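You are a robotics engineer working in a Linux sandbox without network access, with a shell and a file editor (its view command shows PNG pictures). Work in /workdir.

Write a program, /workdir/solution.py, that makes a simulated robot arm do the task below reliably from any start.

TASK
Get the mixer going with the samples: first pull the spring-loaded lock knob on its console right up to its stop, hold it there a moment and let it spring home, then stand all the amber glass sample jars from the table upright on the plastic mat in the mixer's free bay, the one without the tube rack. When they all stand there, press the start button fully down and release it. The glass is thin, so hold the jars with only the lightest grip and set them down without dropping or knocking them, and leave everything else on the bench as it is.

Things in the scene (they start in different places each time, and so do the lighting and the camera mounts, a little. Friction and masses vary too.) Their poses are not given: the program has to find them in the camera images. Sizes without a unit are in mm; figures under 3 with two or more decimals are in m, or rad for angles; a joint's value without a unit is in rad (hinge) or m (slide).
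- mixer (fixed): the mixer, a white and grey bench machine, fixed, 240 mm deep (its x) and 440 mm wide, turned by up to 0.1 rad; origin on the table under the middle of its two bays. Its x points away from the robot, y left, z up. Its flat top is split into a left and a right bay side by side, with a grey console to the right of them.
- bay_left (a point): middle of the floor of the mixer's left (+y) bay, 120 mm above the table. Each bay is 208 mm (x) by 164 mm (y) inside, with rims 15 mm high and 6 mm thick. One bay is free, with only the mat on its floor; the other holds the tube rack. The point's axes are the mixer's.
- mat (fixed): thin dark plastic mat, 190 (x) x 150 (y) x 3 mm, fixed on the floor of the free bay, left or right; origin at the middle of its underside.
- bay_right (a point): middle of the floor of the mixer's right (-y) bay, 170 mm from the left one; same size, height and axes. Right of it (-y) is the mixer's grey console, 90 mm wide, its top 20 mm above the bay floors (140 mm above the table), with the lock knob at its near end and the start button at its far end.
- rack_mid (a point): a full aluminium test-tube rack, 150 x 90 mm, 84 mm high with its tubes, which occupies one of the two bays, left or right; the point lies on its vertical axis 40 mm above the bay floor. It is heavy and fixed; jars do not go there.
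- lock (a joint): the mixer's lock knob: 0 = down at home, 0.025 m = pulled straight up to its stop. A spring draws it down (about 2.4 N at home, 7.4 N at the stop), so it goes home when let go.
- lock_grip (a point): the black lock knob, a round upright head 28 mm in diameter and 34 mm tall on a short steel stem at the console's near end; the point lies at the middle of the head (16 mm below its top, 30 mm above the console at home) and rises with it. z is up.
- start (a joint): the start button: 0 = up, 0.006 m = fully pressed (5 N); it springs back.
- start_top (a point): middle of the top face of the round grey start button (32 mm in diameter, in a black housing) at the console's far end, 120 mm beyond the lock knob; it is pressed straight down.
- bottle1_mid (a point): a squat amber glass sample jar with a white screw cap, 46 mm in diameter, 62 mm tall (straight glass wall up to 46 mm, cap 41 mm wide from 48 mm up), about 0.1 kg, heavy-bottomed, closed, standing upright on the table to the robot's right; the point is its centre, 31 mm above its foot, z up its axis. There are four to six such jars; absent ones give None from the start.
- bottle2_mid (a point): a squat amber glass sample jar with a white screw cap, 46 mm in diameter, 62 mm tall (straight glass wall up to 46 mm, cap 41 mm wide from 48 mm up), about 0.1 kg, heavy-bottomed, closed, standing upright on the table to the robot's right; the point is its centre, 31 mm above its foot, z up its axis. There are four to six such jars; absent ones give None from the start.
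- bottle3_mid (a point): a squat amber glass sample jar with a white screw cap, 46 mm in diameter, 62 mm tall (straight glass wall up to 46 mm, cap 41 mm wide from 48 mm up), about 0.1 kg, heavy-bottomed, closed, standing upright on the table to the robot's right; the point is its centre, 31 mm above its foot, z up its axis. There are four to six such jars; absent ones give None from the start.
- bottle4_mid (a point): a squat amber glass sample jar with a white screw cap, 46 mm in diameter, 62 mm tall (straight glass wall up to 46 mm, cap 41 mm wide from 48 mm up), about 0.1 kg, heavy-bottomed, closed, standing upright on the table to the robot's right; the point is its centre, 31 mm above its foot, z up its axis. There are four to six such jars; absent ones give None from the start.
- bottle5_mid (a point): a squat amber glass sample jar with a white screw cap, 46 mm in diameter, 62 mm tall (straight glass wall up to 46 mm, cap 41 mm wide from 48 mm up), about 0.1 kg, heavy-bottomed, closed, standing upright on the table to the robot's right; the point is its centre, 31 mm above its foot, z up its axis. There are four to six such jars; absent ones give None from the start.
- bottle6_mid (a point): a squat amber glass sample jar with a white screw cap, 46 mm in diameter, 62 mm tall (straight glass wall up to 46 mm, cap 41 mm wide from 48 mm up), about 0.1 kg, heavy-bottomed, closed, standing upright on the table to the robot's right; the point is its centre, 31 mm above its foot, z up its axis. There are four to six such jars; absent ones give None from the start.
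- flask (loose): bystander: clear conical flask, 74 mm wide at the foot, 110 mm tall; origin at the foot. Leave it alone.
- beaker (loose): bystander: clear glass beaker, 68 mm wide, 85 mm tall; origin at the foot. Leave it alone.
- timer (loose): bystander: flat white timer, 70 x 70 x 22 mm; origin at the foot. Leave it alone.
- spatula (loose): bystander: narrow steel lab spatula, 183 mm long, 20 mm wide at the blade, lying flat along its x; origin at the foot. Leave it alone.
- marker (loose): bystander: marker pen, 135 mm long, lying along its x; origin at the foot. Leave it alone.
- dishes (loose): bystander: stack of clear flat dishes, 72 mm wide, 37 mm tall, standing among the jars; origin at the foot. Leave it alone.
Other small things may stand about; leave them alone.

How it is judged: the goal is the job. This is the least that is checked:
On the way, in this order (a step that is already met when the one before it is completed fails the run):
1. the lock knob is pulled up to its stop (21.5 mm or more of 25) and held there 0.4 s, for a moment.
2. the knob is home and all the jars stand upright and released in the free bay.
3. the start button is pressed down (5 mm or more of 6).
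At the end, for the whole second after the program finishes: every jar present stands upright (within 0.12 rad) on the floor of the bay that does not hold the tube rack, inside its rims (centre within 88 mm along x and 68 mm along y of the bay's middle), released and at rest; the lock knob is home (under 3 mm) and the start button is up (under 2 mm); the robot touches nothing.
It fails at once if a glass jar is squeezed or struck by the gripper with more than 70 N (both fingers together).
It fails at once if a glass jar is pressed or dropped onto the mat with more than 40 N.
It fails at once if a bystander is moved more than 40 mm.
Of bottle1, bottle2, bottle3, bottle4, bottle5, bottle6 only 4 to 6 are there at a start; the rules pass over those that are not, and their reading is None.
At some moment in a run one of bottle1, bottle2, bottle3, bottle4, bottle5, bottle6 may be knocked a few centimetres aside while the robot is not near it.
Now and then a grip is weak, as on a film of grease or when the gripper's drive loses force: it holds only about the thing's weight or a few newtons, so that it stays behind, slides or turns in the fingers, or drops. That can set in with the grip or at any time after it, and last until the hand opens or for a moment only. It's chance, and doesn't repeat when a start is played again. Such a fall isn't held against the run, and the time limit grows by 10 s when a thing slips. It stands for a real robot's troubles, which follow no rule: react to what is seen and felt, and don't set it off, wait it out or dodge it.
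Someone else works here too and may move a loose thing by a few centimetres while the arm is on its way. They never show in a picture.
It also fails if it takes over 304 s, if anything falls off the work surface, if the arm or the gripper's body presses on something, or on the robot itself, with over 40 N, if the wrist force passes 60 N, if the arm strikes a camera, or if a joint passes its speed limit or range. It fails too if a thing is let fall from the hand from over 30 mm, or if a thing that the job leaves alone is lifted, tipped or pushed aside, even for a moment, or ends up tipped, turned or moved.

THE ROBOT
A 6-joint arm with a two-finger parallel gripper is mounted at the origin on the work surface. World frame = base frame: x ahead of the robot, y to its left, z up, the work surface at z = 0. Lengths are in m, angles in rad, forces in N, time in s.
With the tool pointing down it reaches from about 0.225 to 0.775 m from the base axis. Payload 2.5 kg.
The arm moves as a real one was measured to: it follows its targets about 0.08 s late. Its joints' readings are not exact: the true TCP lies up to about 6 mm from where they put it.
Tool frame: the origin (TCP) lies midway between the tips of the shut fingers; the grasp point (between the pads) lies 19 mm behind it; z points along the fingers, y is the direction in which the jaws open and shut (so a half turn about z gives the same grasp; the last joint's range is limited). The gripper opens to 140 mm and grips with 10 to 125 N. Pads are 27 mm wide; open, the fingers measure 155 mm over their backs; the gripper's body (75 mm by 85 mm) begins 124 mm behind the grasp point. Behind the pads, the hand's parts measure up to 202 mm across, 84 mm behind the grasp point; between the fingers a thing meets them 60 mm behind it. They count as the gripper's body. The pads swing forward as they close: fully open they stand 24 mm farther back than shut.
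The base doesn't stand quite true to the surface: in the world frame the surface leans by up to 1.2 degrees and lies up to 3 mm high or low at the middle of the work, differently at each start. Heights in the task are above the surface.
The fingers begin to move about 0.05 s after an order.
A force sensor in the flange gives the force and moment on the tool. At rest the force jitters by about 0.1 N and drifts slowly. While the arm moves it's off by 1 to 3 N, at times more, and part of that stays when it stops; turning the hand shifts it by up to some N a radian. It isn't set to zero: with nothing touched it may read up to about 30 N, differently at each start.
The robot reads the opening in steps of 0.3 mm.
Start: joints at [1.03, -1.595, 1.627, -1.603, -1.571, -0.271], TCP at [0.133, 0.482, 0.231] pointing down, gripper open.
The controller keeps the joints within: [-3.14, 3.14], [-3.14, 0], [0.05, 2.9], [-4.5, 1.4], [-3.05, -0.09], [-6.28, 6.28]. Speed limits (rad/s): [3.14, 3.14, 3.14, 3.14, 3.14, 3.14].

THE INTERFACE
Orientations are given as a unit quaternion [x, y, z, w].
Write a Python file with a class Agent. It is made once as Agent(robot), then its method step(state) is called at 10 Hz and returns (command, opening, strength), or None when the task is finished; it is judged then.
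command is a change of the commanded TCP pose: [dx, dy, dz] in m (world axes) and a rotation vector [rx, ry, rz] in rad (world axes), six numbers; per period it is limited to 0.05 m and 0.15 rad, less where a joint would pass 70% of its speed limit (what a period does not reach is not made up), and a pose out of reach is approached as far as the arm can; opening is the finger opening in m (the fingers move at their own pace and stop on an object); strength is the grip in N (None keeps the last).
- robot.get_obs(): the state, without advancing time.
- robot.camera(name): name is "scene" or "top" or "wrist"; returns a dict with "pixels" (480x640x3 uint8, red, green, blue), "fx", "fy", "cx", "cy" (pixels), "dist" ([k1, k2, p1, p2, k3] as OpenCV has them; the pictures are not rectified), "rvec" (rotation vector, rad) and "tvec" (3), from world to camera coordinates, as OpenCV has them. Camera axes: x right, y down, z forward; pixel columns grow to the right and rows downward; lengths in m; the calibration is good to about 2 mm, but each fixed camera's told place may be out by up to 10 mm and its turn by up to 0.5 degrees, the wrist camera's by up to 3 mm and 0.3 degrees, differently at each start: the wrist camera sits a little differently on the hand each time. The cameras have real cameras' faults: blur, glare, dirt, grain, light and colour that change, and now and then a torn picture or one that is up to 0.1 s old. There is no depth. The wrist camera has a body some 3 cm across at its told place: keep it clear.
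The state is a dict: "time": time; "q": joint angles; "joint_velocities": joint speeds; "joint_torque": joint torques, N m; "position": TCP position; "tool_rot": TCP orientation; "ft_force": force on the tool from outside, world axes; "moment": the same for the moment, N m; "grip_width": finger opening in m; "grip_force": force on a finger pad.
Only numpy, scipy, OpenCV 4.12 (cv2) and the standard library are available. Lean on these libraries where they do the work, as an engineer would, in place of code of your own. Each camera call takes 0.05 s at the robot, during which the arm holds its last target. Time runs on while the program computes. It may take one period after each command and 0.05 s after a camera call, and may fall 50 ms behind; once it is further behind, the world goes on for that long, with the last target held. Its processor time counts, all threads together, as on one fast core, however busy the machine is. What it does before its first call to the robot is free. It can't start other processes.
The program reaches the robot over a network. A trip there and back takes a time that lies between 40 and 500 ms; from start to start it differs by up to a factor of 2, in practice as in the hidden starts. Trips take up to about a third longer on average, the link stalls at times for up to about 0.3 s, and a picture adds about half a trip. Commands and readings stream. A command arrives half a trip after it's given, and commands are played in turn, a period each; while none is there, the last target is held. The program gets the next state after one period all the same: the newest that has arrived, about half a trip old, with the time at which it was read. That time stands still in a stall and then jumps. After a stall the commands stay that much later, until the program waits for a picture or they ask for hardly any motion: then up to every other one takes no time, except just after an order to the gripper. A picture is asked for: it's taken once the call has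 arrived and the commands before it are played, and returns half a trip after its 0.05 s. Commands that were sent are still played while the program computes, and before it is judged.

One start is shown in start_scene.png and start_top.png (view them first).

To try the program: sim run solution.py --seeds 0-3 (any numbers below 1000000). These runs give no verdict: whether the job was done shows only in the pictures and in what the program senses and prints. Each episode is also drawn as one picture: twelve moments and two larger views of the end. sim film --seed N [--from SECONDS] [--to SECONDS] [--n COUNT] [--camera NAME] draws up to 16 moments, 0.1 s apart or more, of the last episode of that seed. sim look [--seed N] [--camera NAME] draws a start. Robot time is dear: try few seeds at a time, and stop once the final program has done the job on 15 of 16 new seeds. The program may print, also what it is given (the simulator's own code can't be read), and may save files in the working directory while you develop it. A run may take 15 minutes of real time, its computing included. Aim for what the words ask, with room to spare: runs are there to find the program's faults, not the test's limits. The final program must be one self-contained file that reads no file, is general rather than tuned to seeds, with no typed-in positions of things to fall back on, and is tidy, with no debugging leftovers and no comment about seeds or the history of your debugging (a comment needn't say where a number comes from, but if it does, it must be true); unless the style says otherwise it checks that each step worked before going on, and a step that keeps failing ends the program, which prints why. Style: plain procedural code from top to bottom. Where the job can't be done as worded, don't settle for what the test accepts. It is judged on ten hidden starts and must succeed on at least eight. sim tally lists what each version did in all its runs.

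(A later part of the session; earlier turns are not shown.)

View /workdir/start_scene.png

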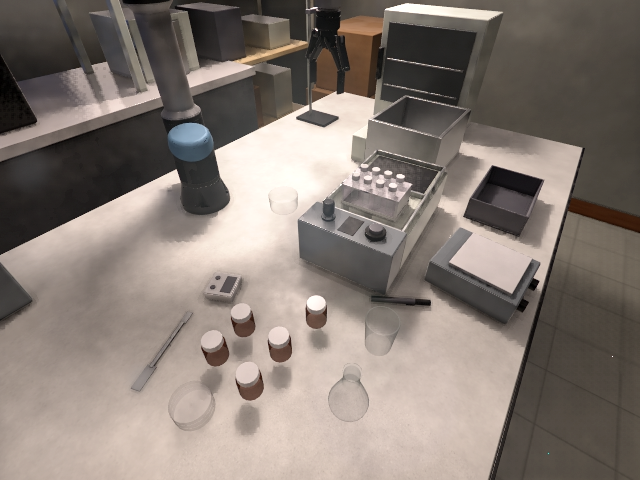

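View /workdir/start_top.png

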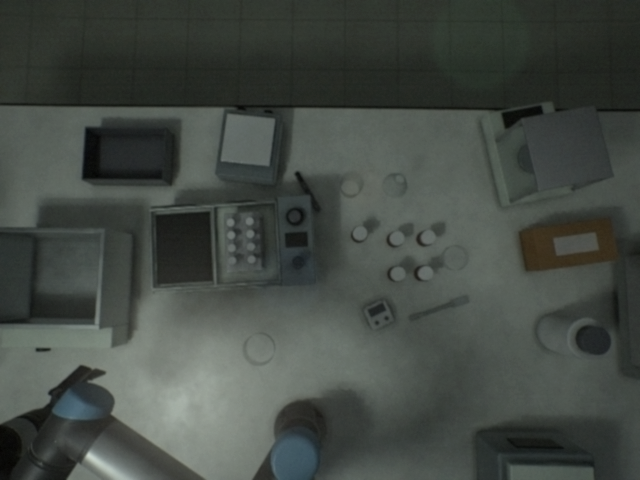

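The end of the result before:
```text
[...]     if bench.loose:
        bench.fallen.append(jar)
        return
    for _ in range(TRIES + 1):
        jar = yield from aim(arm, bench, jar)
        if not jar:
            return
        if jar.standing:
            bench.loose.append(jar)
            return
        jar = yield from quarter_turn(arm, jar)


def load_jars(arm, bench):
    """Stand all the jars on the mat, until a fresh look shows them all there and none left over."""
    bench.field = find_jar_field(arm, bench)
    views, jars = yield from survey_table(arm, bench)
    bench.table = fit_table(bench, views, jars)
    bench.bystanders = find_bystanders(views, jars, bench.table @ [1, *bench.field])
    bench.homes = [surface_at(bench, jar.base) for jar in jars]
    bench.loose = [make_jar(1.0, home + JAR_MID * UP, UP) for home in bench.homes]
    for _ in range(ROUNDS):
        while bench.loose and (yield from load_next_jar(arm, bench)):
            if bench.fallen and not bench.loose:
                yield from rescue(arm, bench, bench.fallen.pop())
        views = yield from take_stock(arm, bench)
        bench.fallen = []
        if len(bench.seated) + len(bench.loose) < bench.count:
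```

```bash
cd /workdir && cat -n dbg.py | sed -n 1,520p
```

```bash
cd /workdir && cat -n dbg.py | sed -n 521,800p
```

```bash
cd /workdir && cat -n dbg.py | sed -n 801,1100p; sim tally
```

```text
     1	"""Pull the mixer's lock knob, stand the sample jars on its mat, press start.
     2	
     3	The job is one generator, do_job(), that yields a pose change per control period.
     4	The fixed cameras give rough places; the wrist camera gives the exact ones.
     5	Lengths are in m, angles in rad, forces in N.
     6	"""
     7	from types import SimpleNamespace
     8	
     9	import cv2
    10	import numpy as np
    11	from scipy import ndimage, optimize
    12	from scipy.spatial.transform import Rotation
    13	
    14	PERIOD = 0.1
    15	UP = np.array([0.0, 0.0, 1.0])
    16	TRIES = 4
    17	ROUNDS = 9                  # of loading jars and taking stock
    18	
    19	# The hand.
    20	PAD_HALF_WIDTH = 0.0135
    21	FINGER_THICKNESS = 0.0075
    22	WIDE_OPEN = 0.14
    23	OPEN_TIPS_BACK = 0.024
    24	LIGHTEST_GRIP = 10.0
    25	KNOB_GRIP = 25.0
    26	TRAVEL_Z = 0.23             # the empty fingertips clear everything on the way
    27	
    28	# The mixer, in its own frame.
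    29	BAY_Y = 0.085
    30	MAT_SIZE = (0.19, 0.15)
    31	MAT_Z = 0.123
    32	RACK_Z = 0.204
    33	CONSOLE_Y = -0.2204
    34	CONSOLE_Z = 0.14
    35	CONSOLE_EDGE_Y = -0.2655
    36	DISPLAY = np.array([0.0, CONSOLE_Y, 0.142])
    37	DISPLAY_SIZE = (0.04, 0.06)
    38	KNOB_TOP = np.array([-0.06, CONSOLE_Y, 0.186])
    39	BUTTON_TOP = np.array([0.06, CONSOLE_Y, 0.162])
    40	KNOB_TRAVEL = 0.025
    41	BUTTON_TRAVEL = 0.006
    42	# Places on the mat, from its middle; the row farther from the jars' side comes first.
    43	SLOTS = np.array([(x, y) for y in (0.04, -0.04) for x in (0.06, 0.0, -0.06)])
    44	
    45	# The jars.
    46	FEWEST_JARS = 4
    47	JAR_RADIUS = 0.023
    48	CAP_RADIUS = 0.0205
    49	JAR_HEIGHT = 0.062
    50	JAR_MID = 0.031
    51	TIPS_STANDING = 0.025       # height of the fingertips when they hold a standing jar
    52	TIPS_LYING = 0.012          # ... and a lying one
    53	TIPS_OVER_RIM = 0.018       # ... and one that lies in a bay, where they must clear the rims
    54	CAP_SAG = 0.035             # how much lower a jar can hang once it has slid to its cap
    55	PICK_OPENING = 0.064
    56	NARROW_OPENING = 0.056
    57	BYSTANDER_RADIUS = 0.036
    58	SURE = 0.62                 # picture match above which a jar is taken to be there
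    59	COLOUR_SHARE = {"top": 0.0, "scene": 0.5, "wrist": 0.7}     # of that match; the rest is brightness
    60	
    61	
    62	class Failure(Exception):
    63	    """A step keeps failing, so the job ends."""
    64	
    65	
    66	# ---------------------------------------------------------------- pictures
    67	
    68	def take_view(arm, name):
    69	    """An undistorted picture with its pinhole model and the channels used below."""
    70	    shot = arm.robot.camera(name)
    71	    K = np.array([[shot["fx"], 0, shot["cx"]], [0, shot["fy"], shot["cy"]], [0, 0, 1]])
    72	    maps = cv2.initUndistortRectifyMap(K, np.asarray(shot["dist"]), None, K, (640, 480), cv2.CV_16SC2)
    73	    rgb = cv2.remap(shot["pixels"], *maps, cv2.INTER_LINEAR, borderMode=cv2.BORDER_REPLICATE)
    74	    rgb = rgb.astype(np.float32)
    75	    some = rgb[::8, ::8].reshape(-1, 3)
    76	    rgb /= np.median(some[some[:, 1] >= np.median(some[:, 1])], axis=0) + 1
    77	    red, green, blue = cv2.split(rgb)
    78	    R = Rotation.from_rotvec(shot["rvec"]).as_matrix()
    79	    eye = -R.T @ shot["tvec"]
    80	    if name == "wrist":
    81	        eye = eye + arm.rotation.apply(arm.camera_shift)
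    82	    return SimpleNamespace(K=K, R=R, eye=eye, grey=(red + green + blue) / 3, amber=red - (green + blue) / 2,
    83	                           colour_share=COLOUR_SHARE[name], tcp=arm.position, tool=arm.rotation)
    84	
    85	
    86	def project(view, points):
    87	    """Pixels of world points."""
    88	    rays = (points - view.eye) @ (view.K @ view.R).T
    89	    return rays[..., :2] / rays[..., 2:]
    90	
    91	
    92	def ray(view, pixel):
    93	    """World direction of a pixel."""
    94	    return np.linalg.solve(view.K @ view.R, [*pixel, 1.0])
    95	
    96	
    97	def at_height(view, pixel, z):
    98	    """World point at height z that a pixel shows."""
    99	    direction = ray(view, pixel)
   100	    return view.eye + direction * (z - view.eye[2]) / direction[2]
   101	
   102	
   103	def plan_view(view, image, z, corner, shape, cell):
   104	    """The image as a map of the plane at height z: rows run along x, columns along y."""
   105	    plane = np.array([[0, cell, corner[0]], [cell, 0, corner[1]], [0, 0, z]]) - np.outer(view.eye, UP)
   106	    return cv2.warpPerspective(image, view.K @ view.R @ plane, shape[::-1],
   107	                               flags=cv2.WARP_INVERSE_MAP | cv2.INTER_LINEAR, borderMode=cv2.BORDER_REPLICATE)
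   108	
   109	
   110	def slopes(image):
   111	    """Smoothed change of an image per row and per column."""
   112	    smooth = cv2.GaussianBlur(image, (0, 0), 1)
   113	    return cv2.Sobel(smooth, -1, 0, 1) / 8, cv2.Sobel(smooth, -1, 1, 0) / 8
   114	
   115	
   116	# ---------------------------------------------------------------- outlines
   117	# An outline is an array of rows (point, tangent); the darker side lies to the tangent's left.
   118	
   119	def line(start, end, count=10):
   120	    start, end = np.asarray(start, float), np.asarray(end, float)
   121	    points = np.linspace(start, end, count + 2)[1:-1]
   122	    return np.hstack([points, np.tile((end - start) / np.linalg.norm(end - start), (count, 1))])
   123	
   124	
   125	def dark_rectangle(middle, size, count=10):
   126	    corners = [np.add(middle, [i * size[0] / 2, j * size[1] / 2, 0]) for i, j in ((1, 1), (-1, 1), (-1, -1), (1, -1))]
   127	    return np.vstack([line(corners[k - 1], corners[k], count) for k in range(4)])
   128	
   129	
   130	def disc(middle, radius, dark, count=24):
   131	    angle = np.linspace(0, 2 * np.pi, count, endpoint=False)
   132	    outward = np.c_[np.cos(angle), np.sin(angle), np.zeros(count)]
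   133	    return np.hstack([middle + radius * outward, np.cross(UP, outward) * (1 if dark else -1)])
   134	
   135	
   136	def moved(outline, rotation, shift):
   137	    return np.hstack([rotation.apply(outline[:, :3]) + shift, rotation.apply(outline[:, 3:])])
   138	
   139	
   140	def find_edges(view, outline, reach, last_row):
   141	    """For each outline point: whether an edge lies within reach (pixels), its pixel and its normal."""
   142	    pixels = project(view, outline[:, :3])
   143	    along = project(view, outline[:, :3] + 1e-4 * outline[:, 3:]) - pixels
   144	    along /= np.linalg.norm(along, axis=1, keepdims=True)
   145	    normal = np.c_[-along[:, 1], along[:, 0]]
   146	    steps = np.arange(-reach - 1, reach + 1.1, 0.25)
   147	    probes = pixels[:, None] + steps[:, None] * normal[:, None]
   148	    profile = np.mean([ndimage.map_coordinates(view.grey, (probes + k * along[:, None]).T[::-1], order=1, cval=np.nan).T
   149	                       for k in (-2, 0, 2)], axis=0) ** 1.6
   150	    rise = ndimage.gaussian_filter1d(profile, 4, axis=1, order=1, mode="nearest")
   151	    rise = np.nan_to_num(rise / (profile.mean(axis=1, keepdims=True) + 0.005))
   152	    best = rise.argmax(axis=1)
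   153	    found = (rise.max(axis=1) > 0.004) & (best > 0) & (best < len(steps) - 1) & (pixels[:, 1] < last_row)
   154	    return found, pixels + steps[best][:, None] * normal, normal
   155	
   156	
   157	def fit_outline(views, outline_in, guess, spread, reaches, last_row=480):
   158	    """Fit the parameters of outline_in(view, parameters) to the edges in the views.
   159	
   160	    Returns them and, for each view, the number of outline points that end up on an edge.
   161	    """
   162	    guess = np.asarray(guess, float)
   163	    fitted = guess
   164	    for reach in reaches:
   165	        edges = [find_edges(view, outline_in(view, fitted), reach, last_row) for view in views]
   166	
   167	        def misses(parameters):
   168	            return [((project(view, outline_in(view, parameters)[found, :3]) - pixels[found]) * normal[found]).sum(axis=1)
   169	                    for view, (found, pixels, normal) in zip(views, edges)]
   170	
   171	        def residuals(parameters):
   172	            return np.r_[0.5 * np.arcsinh(np.concatenate(misses(parameters)) / 0.5), (parameters - guess) / spread]
   173	
   174	        fitted = optimize.least_squares(residuals, fitted, x_scale=0.01).x
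   175	    return fitted, np.array([np.sum(np.abs(miss) < 1.5) for miss in misses(fitted)])
   176	
   177	
   178	# ---------------------------------------------------------------- finding the fingertips and the mixer
   179	
   180	def calibrate_wrist_camera(arm):
   181	    """Correct the wrist camera's told place by where it sees the open fingertips."""
   182	    inner, z, x = arm.state["grip_width"] / 2, -OPEN_TIPS_BACK, PAD_HALF_WIDTH
   183	    outer = inner + FINGER_THICKNESS
   184	    tips = np.vstack([line([x, outer, z], [x, inner, z]), line([x, inner, z], [-x, inner, z]),
   185	                      line([x, -inner, z], [x, -outer, z]), line([-x, -inner, z], [x, -inner, z])])
   186	    for _ in range(TRIES):
   187	        views = [take_view(arm, "wrist") for _ in range(2)]
   188	        shift, on_edge = fit_outline(views, lambda view, p: moved(tips, view.tool, view.tcp + view.tool.apply(p)),
   189	                                     np.zeros(3), np.full(3, 0.002), (14, 6, 3))
   190	        print("DBG tips", on_edge, shift)
   191	        if on_edge.min() > 0.55 * len(tips) and np.abs(shift).max() < 0.007:
   192	            arm.camera_shift = -shift
   193	            return
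   194	    print("The fingertips do not show clearly; using the wrist camera's told place.")
   195	
   196	
   197	def console_outline():
   198	    return np.vstack([dark_rectangle(DISPLAY, DISPLAY_SIZE), disc(BUTTON_TOP, 0.0155, dark=False),
   199	                      line([-0.12, CONSOLE_EDGE_Y, CONSOLE_Z], [0.12, CONSOLE_EDGE_Y, CONSOLE_Z]),
   200	                      line([-0.119, -0.18, CONSOLE_Z], [-0.119, CONSOLE_EDGE_Y, CONSOLE_Z])])
   201	
   202	
   203	def mat_outline(side):
   204	    return dark_rectangle([0, side * BAY_Y, MAT_Z], MAT_SIZE, 16)
   205	
   206	
   207	def make_mixer(pose, side):
   208	    """pose is (x, y, z, rotation vector); side is +1 if the left bay is free, else -1."""
   209	    return SimpleNamespace(pose=np.array(pose[:6]), origin=np.array(pose[:3]), rotation=Rotation.from_rotvec(pose[3:6]),
   210	                           yaw=pose[5], side=side, mat=np.array([0, side * BAY_Y, MAT_Z]))
   211	
   212	
   213	def to_world(mixer, local):
   214	    return mixer.rotation.apply(local) + mixer.origin
   215	
   216	
   217	def to_mixer(mixer, point):
   218	    return mixer.rotation.inv().apply(point - mixer.origin)
   219	
   220	
   221	def search_mixer(view, sides):
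   222	    """Best match of the mixer's dark shapes anywhere in reach: (score, mixer)."""
   223	    cell, corner, half = 0.003, np.array([0.1, -0.7]), np.array([50, 100])
   224	    field = np.dstack(slopes(np.log(plan_view(view, view.grey, 0.13, corner, (270, 470), cell) + 0.05)))
   225	    field /= np.linalg.norm(field, axis=2, keepdims=True) + 0.02
   226	    matches = []
   227	    for side in sides:
   228	        shapes = np.vstack([dark_rectangle([0, side * BAY_Y, 0], MAT_SIZE, 24), dark_rectangle(DISPLAY, DISPLAY_SIZE),
   229	                            disc(BUTTON_TOP, 0.026, dark=True), disc(KNOB_TOP, 0.017, dark=True, count=16),
   230	                            line([-0.12, CONSOLE_EDGE_Y, 0], [0.12, CONSOLE_EDGE_Y, 0], 24)])
   231	        for yaw in np.linspace(-0.14, 0.14, 15):
   232	            turned = moved(shapes, Rotation.from_euler("z", yaw), 0)
   233	            template = np.zeros((*(2 * half + 1), 2), np.float32)
   234	            rows, columns = (np.round(turned[:, :2] / cell).astype(int) + half).T
   235	            template[rows, columns] = np.c_[turned[:, 4], -turned[:, 3]]
   236	            _, score, _, place = cv2.minMaxLoc(cv2.matchTemplate(field, template, cv2.TM_CCORR))
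   237	            x, y = corner + (place[::-1] + half) * cell
   238	            matches.append((score / len(shapes), make_mixer([x, y, 0, 0, 0, yaw], side)))
   239	    return max(matches, key=lambda match: match[0])
   240	
   241	
   242	def find_mixer_from_top(arm):
   243	    """The mixer where the top camera, with its own mounting error, sees it, and that view."""
   244	    for _ in range(TRIES):
   245	        view = take_view(arm, "top")
   246	        score, mixer = search_mixer(view, (1, -1))
   247	        if score > 0.5:
   248	            shapes = np.vstack([console_outline(), mat_outline(mixer.side)])
   249	            pose, _ = fit_outline([view], lambda _, p: moved(shapes, Rotation.from_rotvec(p[3:]), p[:3]),
   250	                                  mixer.pose, [0.003, 0.003, 0.001, 0.001, 0.001, 0.01], (2, 1))
   251	            return make_mixer(pose, mixer.side), view
   252	    raise Failure("the top camera does not show the mixer")
   253	
   254	
   255	def measure_mixer(views, side):
   256	    """The mixer's pose from wrist views, or None if they do not agree on it.
   257	
   258	    The hand's true turn differs a little from the one read, so that is fitted too.
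   259	    """
   260	    def seen(shapes):
   261	        def outline_in(view, p):
   262	            back = view.tool * Rotation.from_rotvec(p[6:]) * view.tool.inv()
   263	            return moved(moved(shapes, Rotation.from_rotvec(p[3:6]), p[:3] - view.tcp), back, view.tcp)
   264	        return outline_in
   265	
   266	    score, rough = search_mixer(views[0], (side,))
   267	    spread = [0.02, 0.02, 0.01, 0.01, 0.01, 0.03, 0.01, 0.01, 0.01]
   268	    console = console_outline()
   269	    pose, _ = fit_outline(views, seen(console), np.r_[rough.pose, 0, 0, 0], spread, (14, 7, 3), 235)
   270	    pose, on_edge = fit_outline(views, seen(np.vstack([console, mat_outline(side)])), pose, spread, (4, 3, 2), 235)
   271	    print("DBG mixer", score, pose, on_edge)
   272	    if score > 0.4 and on_edge.min() >= 40 and abs(pose[2]) < 0.02:
   273	        return make_mixer(pose, side)
   274	    return None
   275	
   276	
   277	def looks_unmoved(before, after, top, radius):
   278	    """Whether the round top face seen in one view is at the same pixels in a later one."""
   279	    rim = project(before, disc(top, radius + 0.003, dark=True)[:, :3])
   280	    x, y, width, height = cv2.boundingRect(rim.astype(np.float32))
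   281	    margin = 10
   282	    window = after.grey[y - margin:y + height + margin, x - margin:x + width + margin]
   283	    _, score, _, place = cv2.minMaxLoc(cv2.matchTemplate(window, before.grey[y:y + height, x:x + width],
   284	                                                         cv2.TM_CCOEFF_NORMED))
   285	    print("DBG unmoved", score, place)
   286	    return score > 0.7 and np.abs(np.subtract(place, margin)).max() <= 1
   287	
   288	
   289	# ---------------------------------------------------------------- finding jars and bystanders
   290	
   291	def make_jar(score, middle, axis):
   292	    """axis points from the foot to the cap: up if the jar stands, level if it lies, or else down."""
   293	    lying = abs(axis[2]) < 0.5
   294	    return SimpleNamespace(score=score, middle=middle, axis=axis, standing=axis[2] > 0.5, lying=lying,
   295	                           base=middle - (JAR_RADIUS if lying else JAR_MID) * UP,
   296	                           tips=(TIPS_OVER_RIM if on_mixer(middle) else TIPS_LYING) if lying else TIPS_STANDING)
   297	
   298	
   299	def level(angle):
   300	    return np.array([np.cos(angle), np.sin(angle), 0.0])
   301	
   302	
   303	def on_mixer(point):
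   304	    """Whether a jar's middle or base is up on the mixer rather than on the table."""
   305	    return point[2] > 0.09
   306	
   307	
   308	def draw_jar(view, middle, axis):
   309	    """Soft masks of a jar's glass and cap in a view, and the pixel of their corner."""
   310	    across = Rotation.align_vectors([axis], [UP])[0].apply(disc(np.zeros(3), 1.0, dark=True)[:, :3])
   311	
   312	    def hull(*rims):
   313	        return project(view, np.vstack([middle + (height - JAR_MID) * axis + radius * across for height, radius in rims]))
   314	
   315	    glass = hull((0.001, JAR_RADIUS), (0.046, JAR_RADIUS), (0.048, CAP_RADIUS))
   316	    cap = hull((0.048, CAP_RADIUS), (JAR_HEIGHT, CAP_RADIUS))
   317	    both = np.vstack([glass, cap])
   318	    margin = 2 + 0.08 * np.ptp(both, axis=0).min()
   319	    corner = np.floor(both.min(axis=0) - margin).astype(int)
   320	    size = np.ceil(both.max(axis=0) + margin).astype(int) - corner
   321	    parts = [(glass, (1, 0)), (cap, (0, 1))]
   322	    if (view.eye - middle) @ axis < 0.048 - JAR_MID:
   323	        parts.reverse()
   324	    canvas = np.zeros((3 * size[1], 3 * size[0], 2), np.float32)
   325	    if axis[2] < -0.5:
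   326	        # Upside down, the cap shows through the jar's foot.
   327	        area, opening = cv2.intersectConvexConvex(*(hull((height, 0.019)).astype(np.float32) for height in (0.0, 0.048)))
   328	        if area > 1:
   329	            parts.append((opening[:, 0], (0, 1)))
   330	    for pixels, colour in parts:
   331	        cv2.fillConvexPoly(canvas, cv2.convexHull(np.round(3 * (pixels - corner) + 1).astype(np.int32)), colour)
   332	    masks = cv2.GaussianBlur(cv2.resize(canvas, tuple(size), interpolation=cv2.INTER_AREA), (0, 0), 1)
   333	    return *cv2.split(masks), corner
   334	
   335	
   336	def match_jar(view, middle, axis, reach):
   337	    """Slide a jar's picture over the view by up to reach, keeping its height; the best match."""
   338	    pixel = project(view, middle)
   339	    depth = (middle - view.eye) @ view.R[2]
   340	    if depth < 0.1 or not (0 < pixel[0] < 640 and 0 < pixel[1] < 480):
   341	        return make_jar(0.0, middle, axis)
   342	    glass, cap, corner = draw_jar(view, middle, axis)
   343	    span = int(reach * view.K[0, 0] / depth) + 1
   344	    low = np.maximum(corner - span, 0)
   345	    high = np.minimum(corner + glass.shape[::-1] + span, (640, 480))
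   346	    if np.any(high - low < glass.shape[::-1]):
   347	        return make_jar(0.0, middle, axis)
   348	    window = np.s_[low[1]:high[1], low[0]:high[0]]
   349	    colour = cv2.matchTemplate(view.amber[window], glass, cv2.TM_CCOEFF_NORMED)
   350	    # On the dark mixer the cap stands out; on the white table the glass does.
   351	    shade = cv2.matchTemplate(view.grey[window], cap if on_mixer(middle) else 0.15 * cap - glass, cv2.TM_CCOEFF_NORMED)
   352	    share = view.colour_share * (0.4 if on_mixer(middle) and axis[2] > 0.5 else 1.0)
   353	    _, score, _, place = cv2.minMaxLoc(share * colour + (1 - share) * shade)
   354	    if abs(axis[2]) < 0.5:
   355	        # A lying jar is a plain blob that many things resemble, so it must be plainly amber too.
   356	        amber = view.amber[window][place[1]:, place[0]:][:glass.shape[0], :glass.shape[1]]
   357	        score *= np.clip((np.average(amber, weights=glass) - np.average(amber, weights=1 - glass)) / 0.065, 0, 1)
   358	    return make_jar(score, at_height(view, pixel + low + place - corner, middle[2]), axis)
   359	
   360	
   361	def refine_jar(view, jar):
   362	    """Match again around a rough match, as the picture changes with the place and the axis."""
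   363	    for turn in (0.2, 0.1, 0.05):
   364	        turns = [-turn, 0.0, turn] if jar.lying else [0.0]
   365	        jar = best_of(match_jar(view, jar.middle, Rotation.from_euler("z", t).apply(jar.axis), 0.006) for t in turns)
   366	    return jar
   367	
   368	
   369	def identify_jar(view, base, reach):
   370	    """The best match of a jar in any pose near a point on a surface; in doubt, it stands."""
   371	    standing, upturned = (refine_jar(view, match_jar(view, base + JAR_MID * UP, axis, reach)) for axis in (UP, -UP))
   372	    lying = refine_jar(view, best_of(match_jar(view, base + JAR_RADIUS * UP, level(k * np.pi / 6), reach) for k in range(12)))
   373	    fallen = best_of((lying, upturned))
   374	    return fallen if fallen.score > max(standing.score + 0.08, SURE) else standing
   375	
   376	
   377	def end_for_end(view, jar):
   378	    """A lying jar with its glass where it was seen but its cap at the other end."""
   379	    return refine_jar(view, make_jar(jar.score, jar.middle - 0.014 * jar.axis, -jar.axis))
   380	
   381	
   382	def cap_evidence(view, jar):
   383	    """How much edge there is where the jar's cap should be. White on white, it shows little else."""
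   384	    glass, cap, (x, y) = draw_jar(view, jar.middle, jar.axis)
   385	    edges = np.hypot(*slopes(np.log(view.grey + 0.05)))
   386	    rows, columns = np.nonzero((cap > 0.05) & (cv2.dilate(glass, np.ones((9, 9))) < 0.1))
   387	    return ndimage.map_coordinates(edges, [rows + y, columns + x], order=0).sum() / (len(rows) + 1)
   388	
   389	
   390	def best_of(jars):
   391	    return max(jars, key=lambda jar: jar.score)
   392	
   393	
   394	def apart(a, b):
   395	    """Level distance between two points."""
   396	    return np.linalg.norm(a[:2] - b[:2])
   397	
   398	
   399	def distinct(jars, gap=0.04):
   400	    """The jars with no better match within gap, best first."""
   401	    kept = []
   402	    for jar in sorted(jars, key=lambda jar: -jar.score):
   403	        if all(apart(jar.middle, other.middle) > gap for other in kept):
   404	            kept.append(jar)
   405	    return kept
   406	
   407	
   408	def search_standing(view, bases):
   409	    """Jars standing within 30 mm of any of the bases."""
   410	    rough = [match_jar(view, base + JAR_MID * UP, UP, 0.03) for base in bases]
   411	    found = [refine_jar(view, jar) for jar in distinct(rough, 0.015) if jar.score > 0.7 * SURE]
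   412	    return [jar for jar in distinct(found) if jar.score > SURE
   413	            and (jar.score > 0.85 or identify_jar(view, jar.base, 0.02).standing)]
   414	
   415	
   416	def in_reach(point):
   417	    return 0.25 < np.hypot(point[0], point[1]) < 0.75 and point[0] > 0.1
   418	
   419	
   420	def surface_at(bench, point):
   421	    """The point of the table or the mixer's top that lies straight below or above a point."""
   422	    mixer = bench.mixer
   423	    x, y, _ = to_mixer(mixer, point)
   424	    if abs(x) > 0.12 or not CONSOLE_EDGE_Y < y < 0.175:
   425	        return np.r_[point[:2], bench.table @ [1, *point[:2]]]
   426	    if abs(y - mixer.side * BAY_Y) < BAY_Y:
   427	        return to_world(mixer, [x, y, MAT_Z])
   428	    # The gaps around the rack are narrower than a jar, which stays at about the console's height there.
   429	    on_rack = abs(x) < 0.075 and abs(y + mixer.side * BAY_Y) < 0.045
   430	    return to_world(mixer, [x, y, RACK_Z if on_rack else CONSOLE_Z])
   431	
   432	
   433	def table_bases(bench):
   434	    """A 50 mm grid over the table in reach to the right of the mixer."""
   435	    grid = [np.array([x, y, 0.0]) for x in np.arange(0.15, 0.76, 0.05) for y in np.arange(-0.65, 0.2, 0.05)]
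   436	    return [surface_at(bench, point) for point in grid if in_reach(point) and to_mixer(bench.mixer, point)[1] < -0.29]
   437	
   438	
   439	def search_amber(view, bench):
   440	    """Jars in any pose at the amber patches of a view, on the table or on the mixer."""
   441	    patches = cv2.GaussianBlur(view.amber, (0, 0), 5) - cv2.GaussianBlur(view.amber, (0, 0), 20)
   442	    rows, columns = np.nonzero((patches == cv2.dilate(patches, np.ones((21, 21)))) & (patches > 0.015))
   443	    known = [jar.middle for jar in bench.loose + bench.seated]
   444	    bases = []
   445	    for k in np.argsort(-patches[rows, columns]):
   446	        for z in (0.0, MAT_Z, CONSOLE_Z, RACK_Z):
   447	            point = at_height(view, (columns[k], rows[k]), z + JAR_RADIUS)
   448	            base = surface_at(bench, point)
   449	            if abs(base[2] - z) < 0.015 and in_reach(base) and all(apart(base, other) > 0.032 for other in known):
   450	                bases.append(base)
   451	    found = [identify_jar(view, base, 0.025) for base in bases[:6]]
   452	    return [jar for jar in found if jar.score > 0.55 and all(apart(jar.middle, other) > 0.04 for other in known)]
   453	
   454	
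   455	def fit_table(bench, views, jars):
   456	    """The table's plane (z at the base, slope in x, slope in y) from the jars seen from several sides."""
   457	    points, errors = [bench.mixer.origin], [0.005]
   458	    for jar in jars:
   459	        sights = [(view.eye, refine_jar(view, jar)) for view in views]
   460	        rays = [(eye, seen.middle - eye) for eye, seen in sights if seen.score > SURE]
   461	        if len(rays) > 1:
   462	            across = [np.eye(3) - np.outer(d, d) / (d @ d) for _, d in rays]
   463	            middle = np.linalg.solve(sum(across), sum(a @ eye for a, (eye, _) in zip(across, rays)))
   464	            points.append(middle - JAR_MID * UP)
   465	            errors.append(0.002)
   466	    print("DBG heights", np.round(points, 4).tolist())
   467	    points, errors = np.array(points), np.array(errors)
   468	    return optimize.least_squares(lambda p: np.r_[np.arcsinh((p[0] + points[:, :2] @ p[1:] - points[:, 2]) / errors),
   469	                                                  p[1:] / 0.012], np.zeros(3), x_scale=0.01).x
   470	
   471	
   472	def find_bystanders(views, jars, table_z):
   473	    """Middles (x, y) of the things some 70 mm wide: the dishes, flask, beaker and timer.
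   474	
   475	    Clear glass shows little but its rim, so this looks for rings of edges of either sign.
   476	    """
   477	    cell, corner, shape = 0.0015, np.array([0.2, -0.65]), (400, 440)
   478	    offsets = np.arange(-30, 31) * cell
   479	    offsets = offsets[:, None] + 1j * offsets
   480	    band = np.exp(-((np.abs(offsets) - BYSTANDER_RADIUS) / 0.002) ** 2 / 2)
   481	    band /= band.sum()
   482	    ring = band * np.exp(2j * np.angle(offsets))
   483	    beside_hand = np.zeros((480, 640), np.float32)
   484	    beside_hand[3:240, 8:-8] = beside_hand[240:390, 205:490] = 1
   485	    total, weight = 0.0, 0.3
   486	    for view in views:
   487	        def plan(image):
   488	            return plan_view(view, image, table_z + 0.033, corner, shape, cell)
   489	
   490	        visible, field = plan(beside_hand), 0.0
   491	        for image, noise in ((np.log(view.grey + 0.05), 0.003), (view.amber / (view.grey + 0.05), 0.0012)):
   492	            along_x, along_y = slopes(plan(image))
   493	            slope = along_x + 1j * along_y
   494	            field = field + visible * slope ** 2 / (np.abs(slope) ** 2 + noise ** 2) / 2
   495	        score = cv2.filter2D(field.real, -1, ring.real) + cv2.filter2D(field.imag, -1, ring.imag)
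   496	        total = total + ndimage.maximum_filter(score, 3)
   497	        weight = weight + cv2.filter2D(visible, -1, band)
   498	    score = total / weight
   499	    places = corner + cell * np.indices(shape).transpose(1, 2, 0)
   500	    for jar in jars:
   501	        score[np.linalg.norm(places - jar.middle[:2], axis=2) < 0.054] = 0
   502	    peaks = (score == ndimage.maximum_filter(score, 61))
   503	    print("DBG bystanders", sorted([(round(float(s), 2), p.round(3).tolist()) for s, p in zip(score[peaks & (score > .12)], places[peaks & (score > .12)])])[::-1][:7])
   504	    return list(places[peaks & (score > 0.26)])
   505	
   506	
   507	def search_bay(view, mixer):
   508	    """The jars that stand in the free bay."""
   509	    bases = [to_world(mixer, mixer.mat + [x, y, 0]) for x in (-0.06, -0.02, 0.02, 0.06) for y in (-0.04, 0, 0.04)]
   510	    print("DBG mat", [(round(j.score, 2), (on_mat(mixer, j.base) * 1e3).round().tolist()) for j in search_standing(view, bases)])
   511	    return [jar for jar in search_standing(view, bases) if np.all(np.abs(on_mat(mixer, jar.base)) < (0.088, 0.068))]
   512	
   513	
   514	def on_mat(mixer, point):
   515	    """A point's place (x, y) from the middle of the mat."""
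   516	    return (to_mixer(mixer, point) - mixer.mat)[:2]
   517	
   518	
   519	# ---------------------------------------------------------------- moving
   520
```

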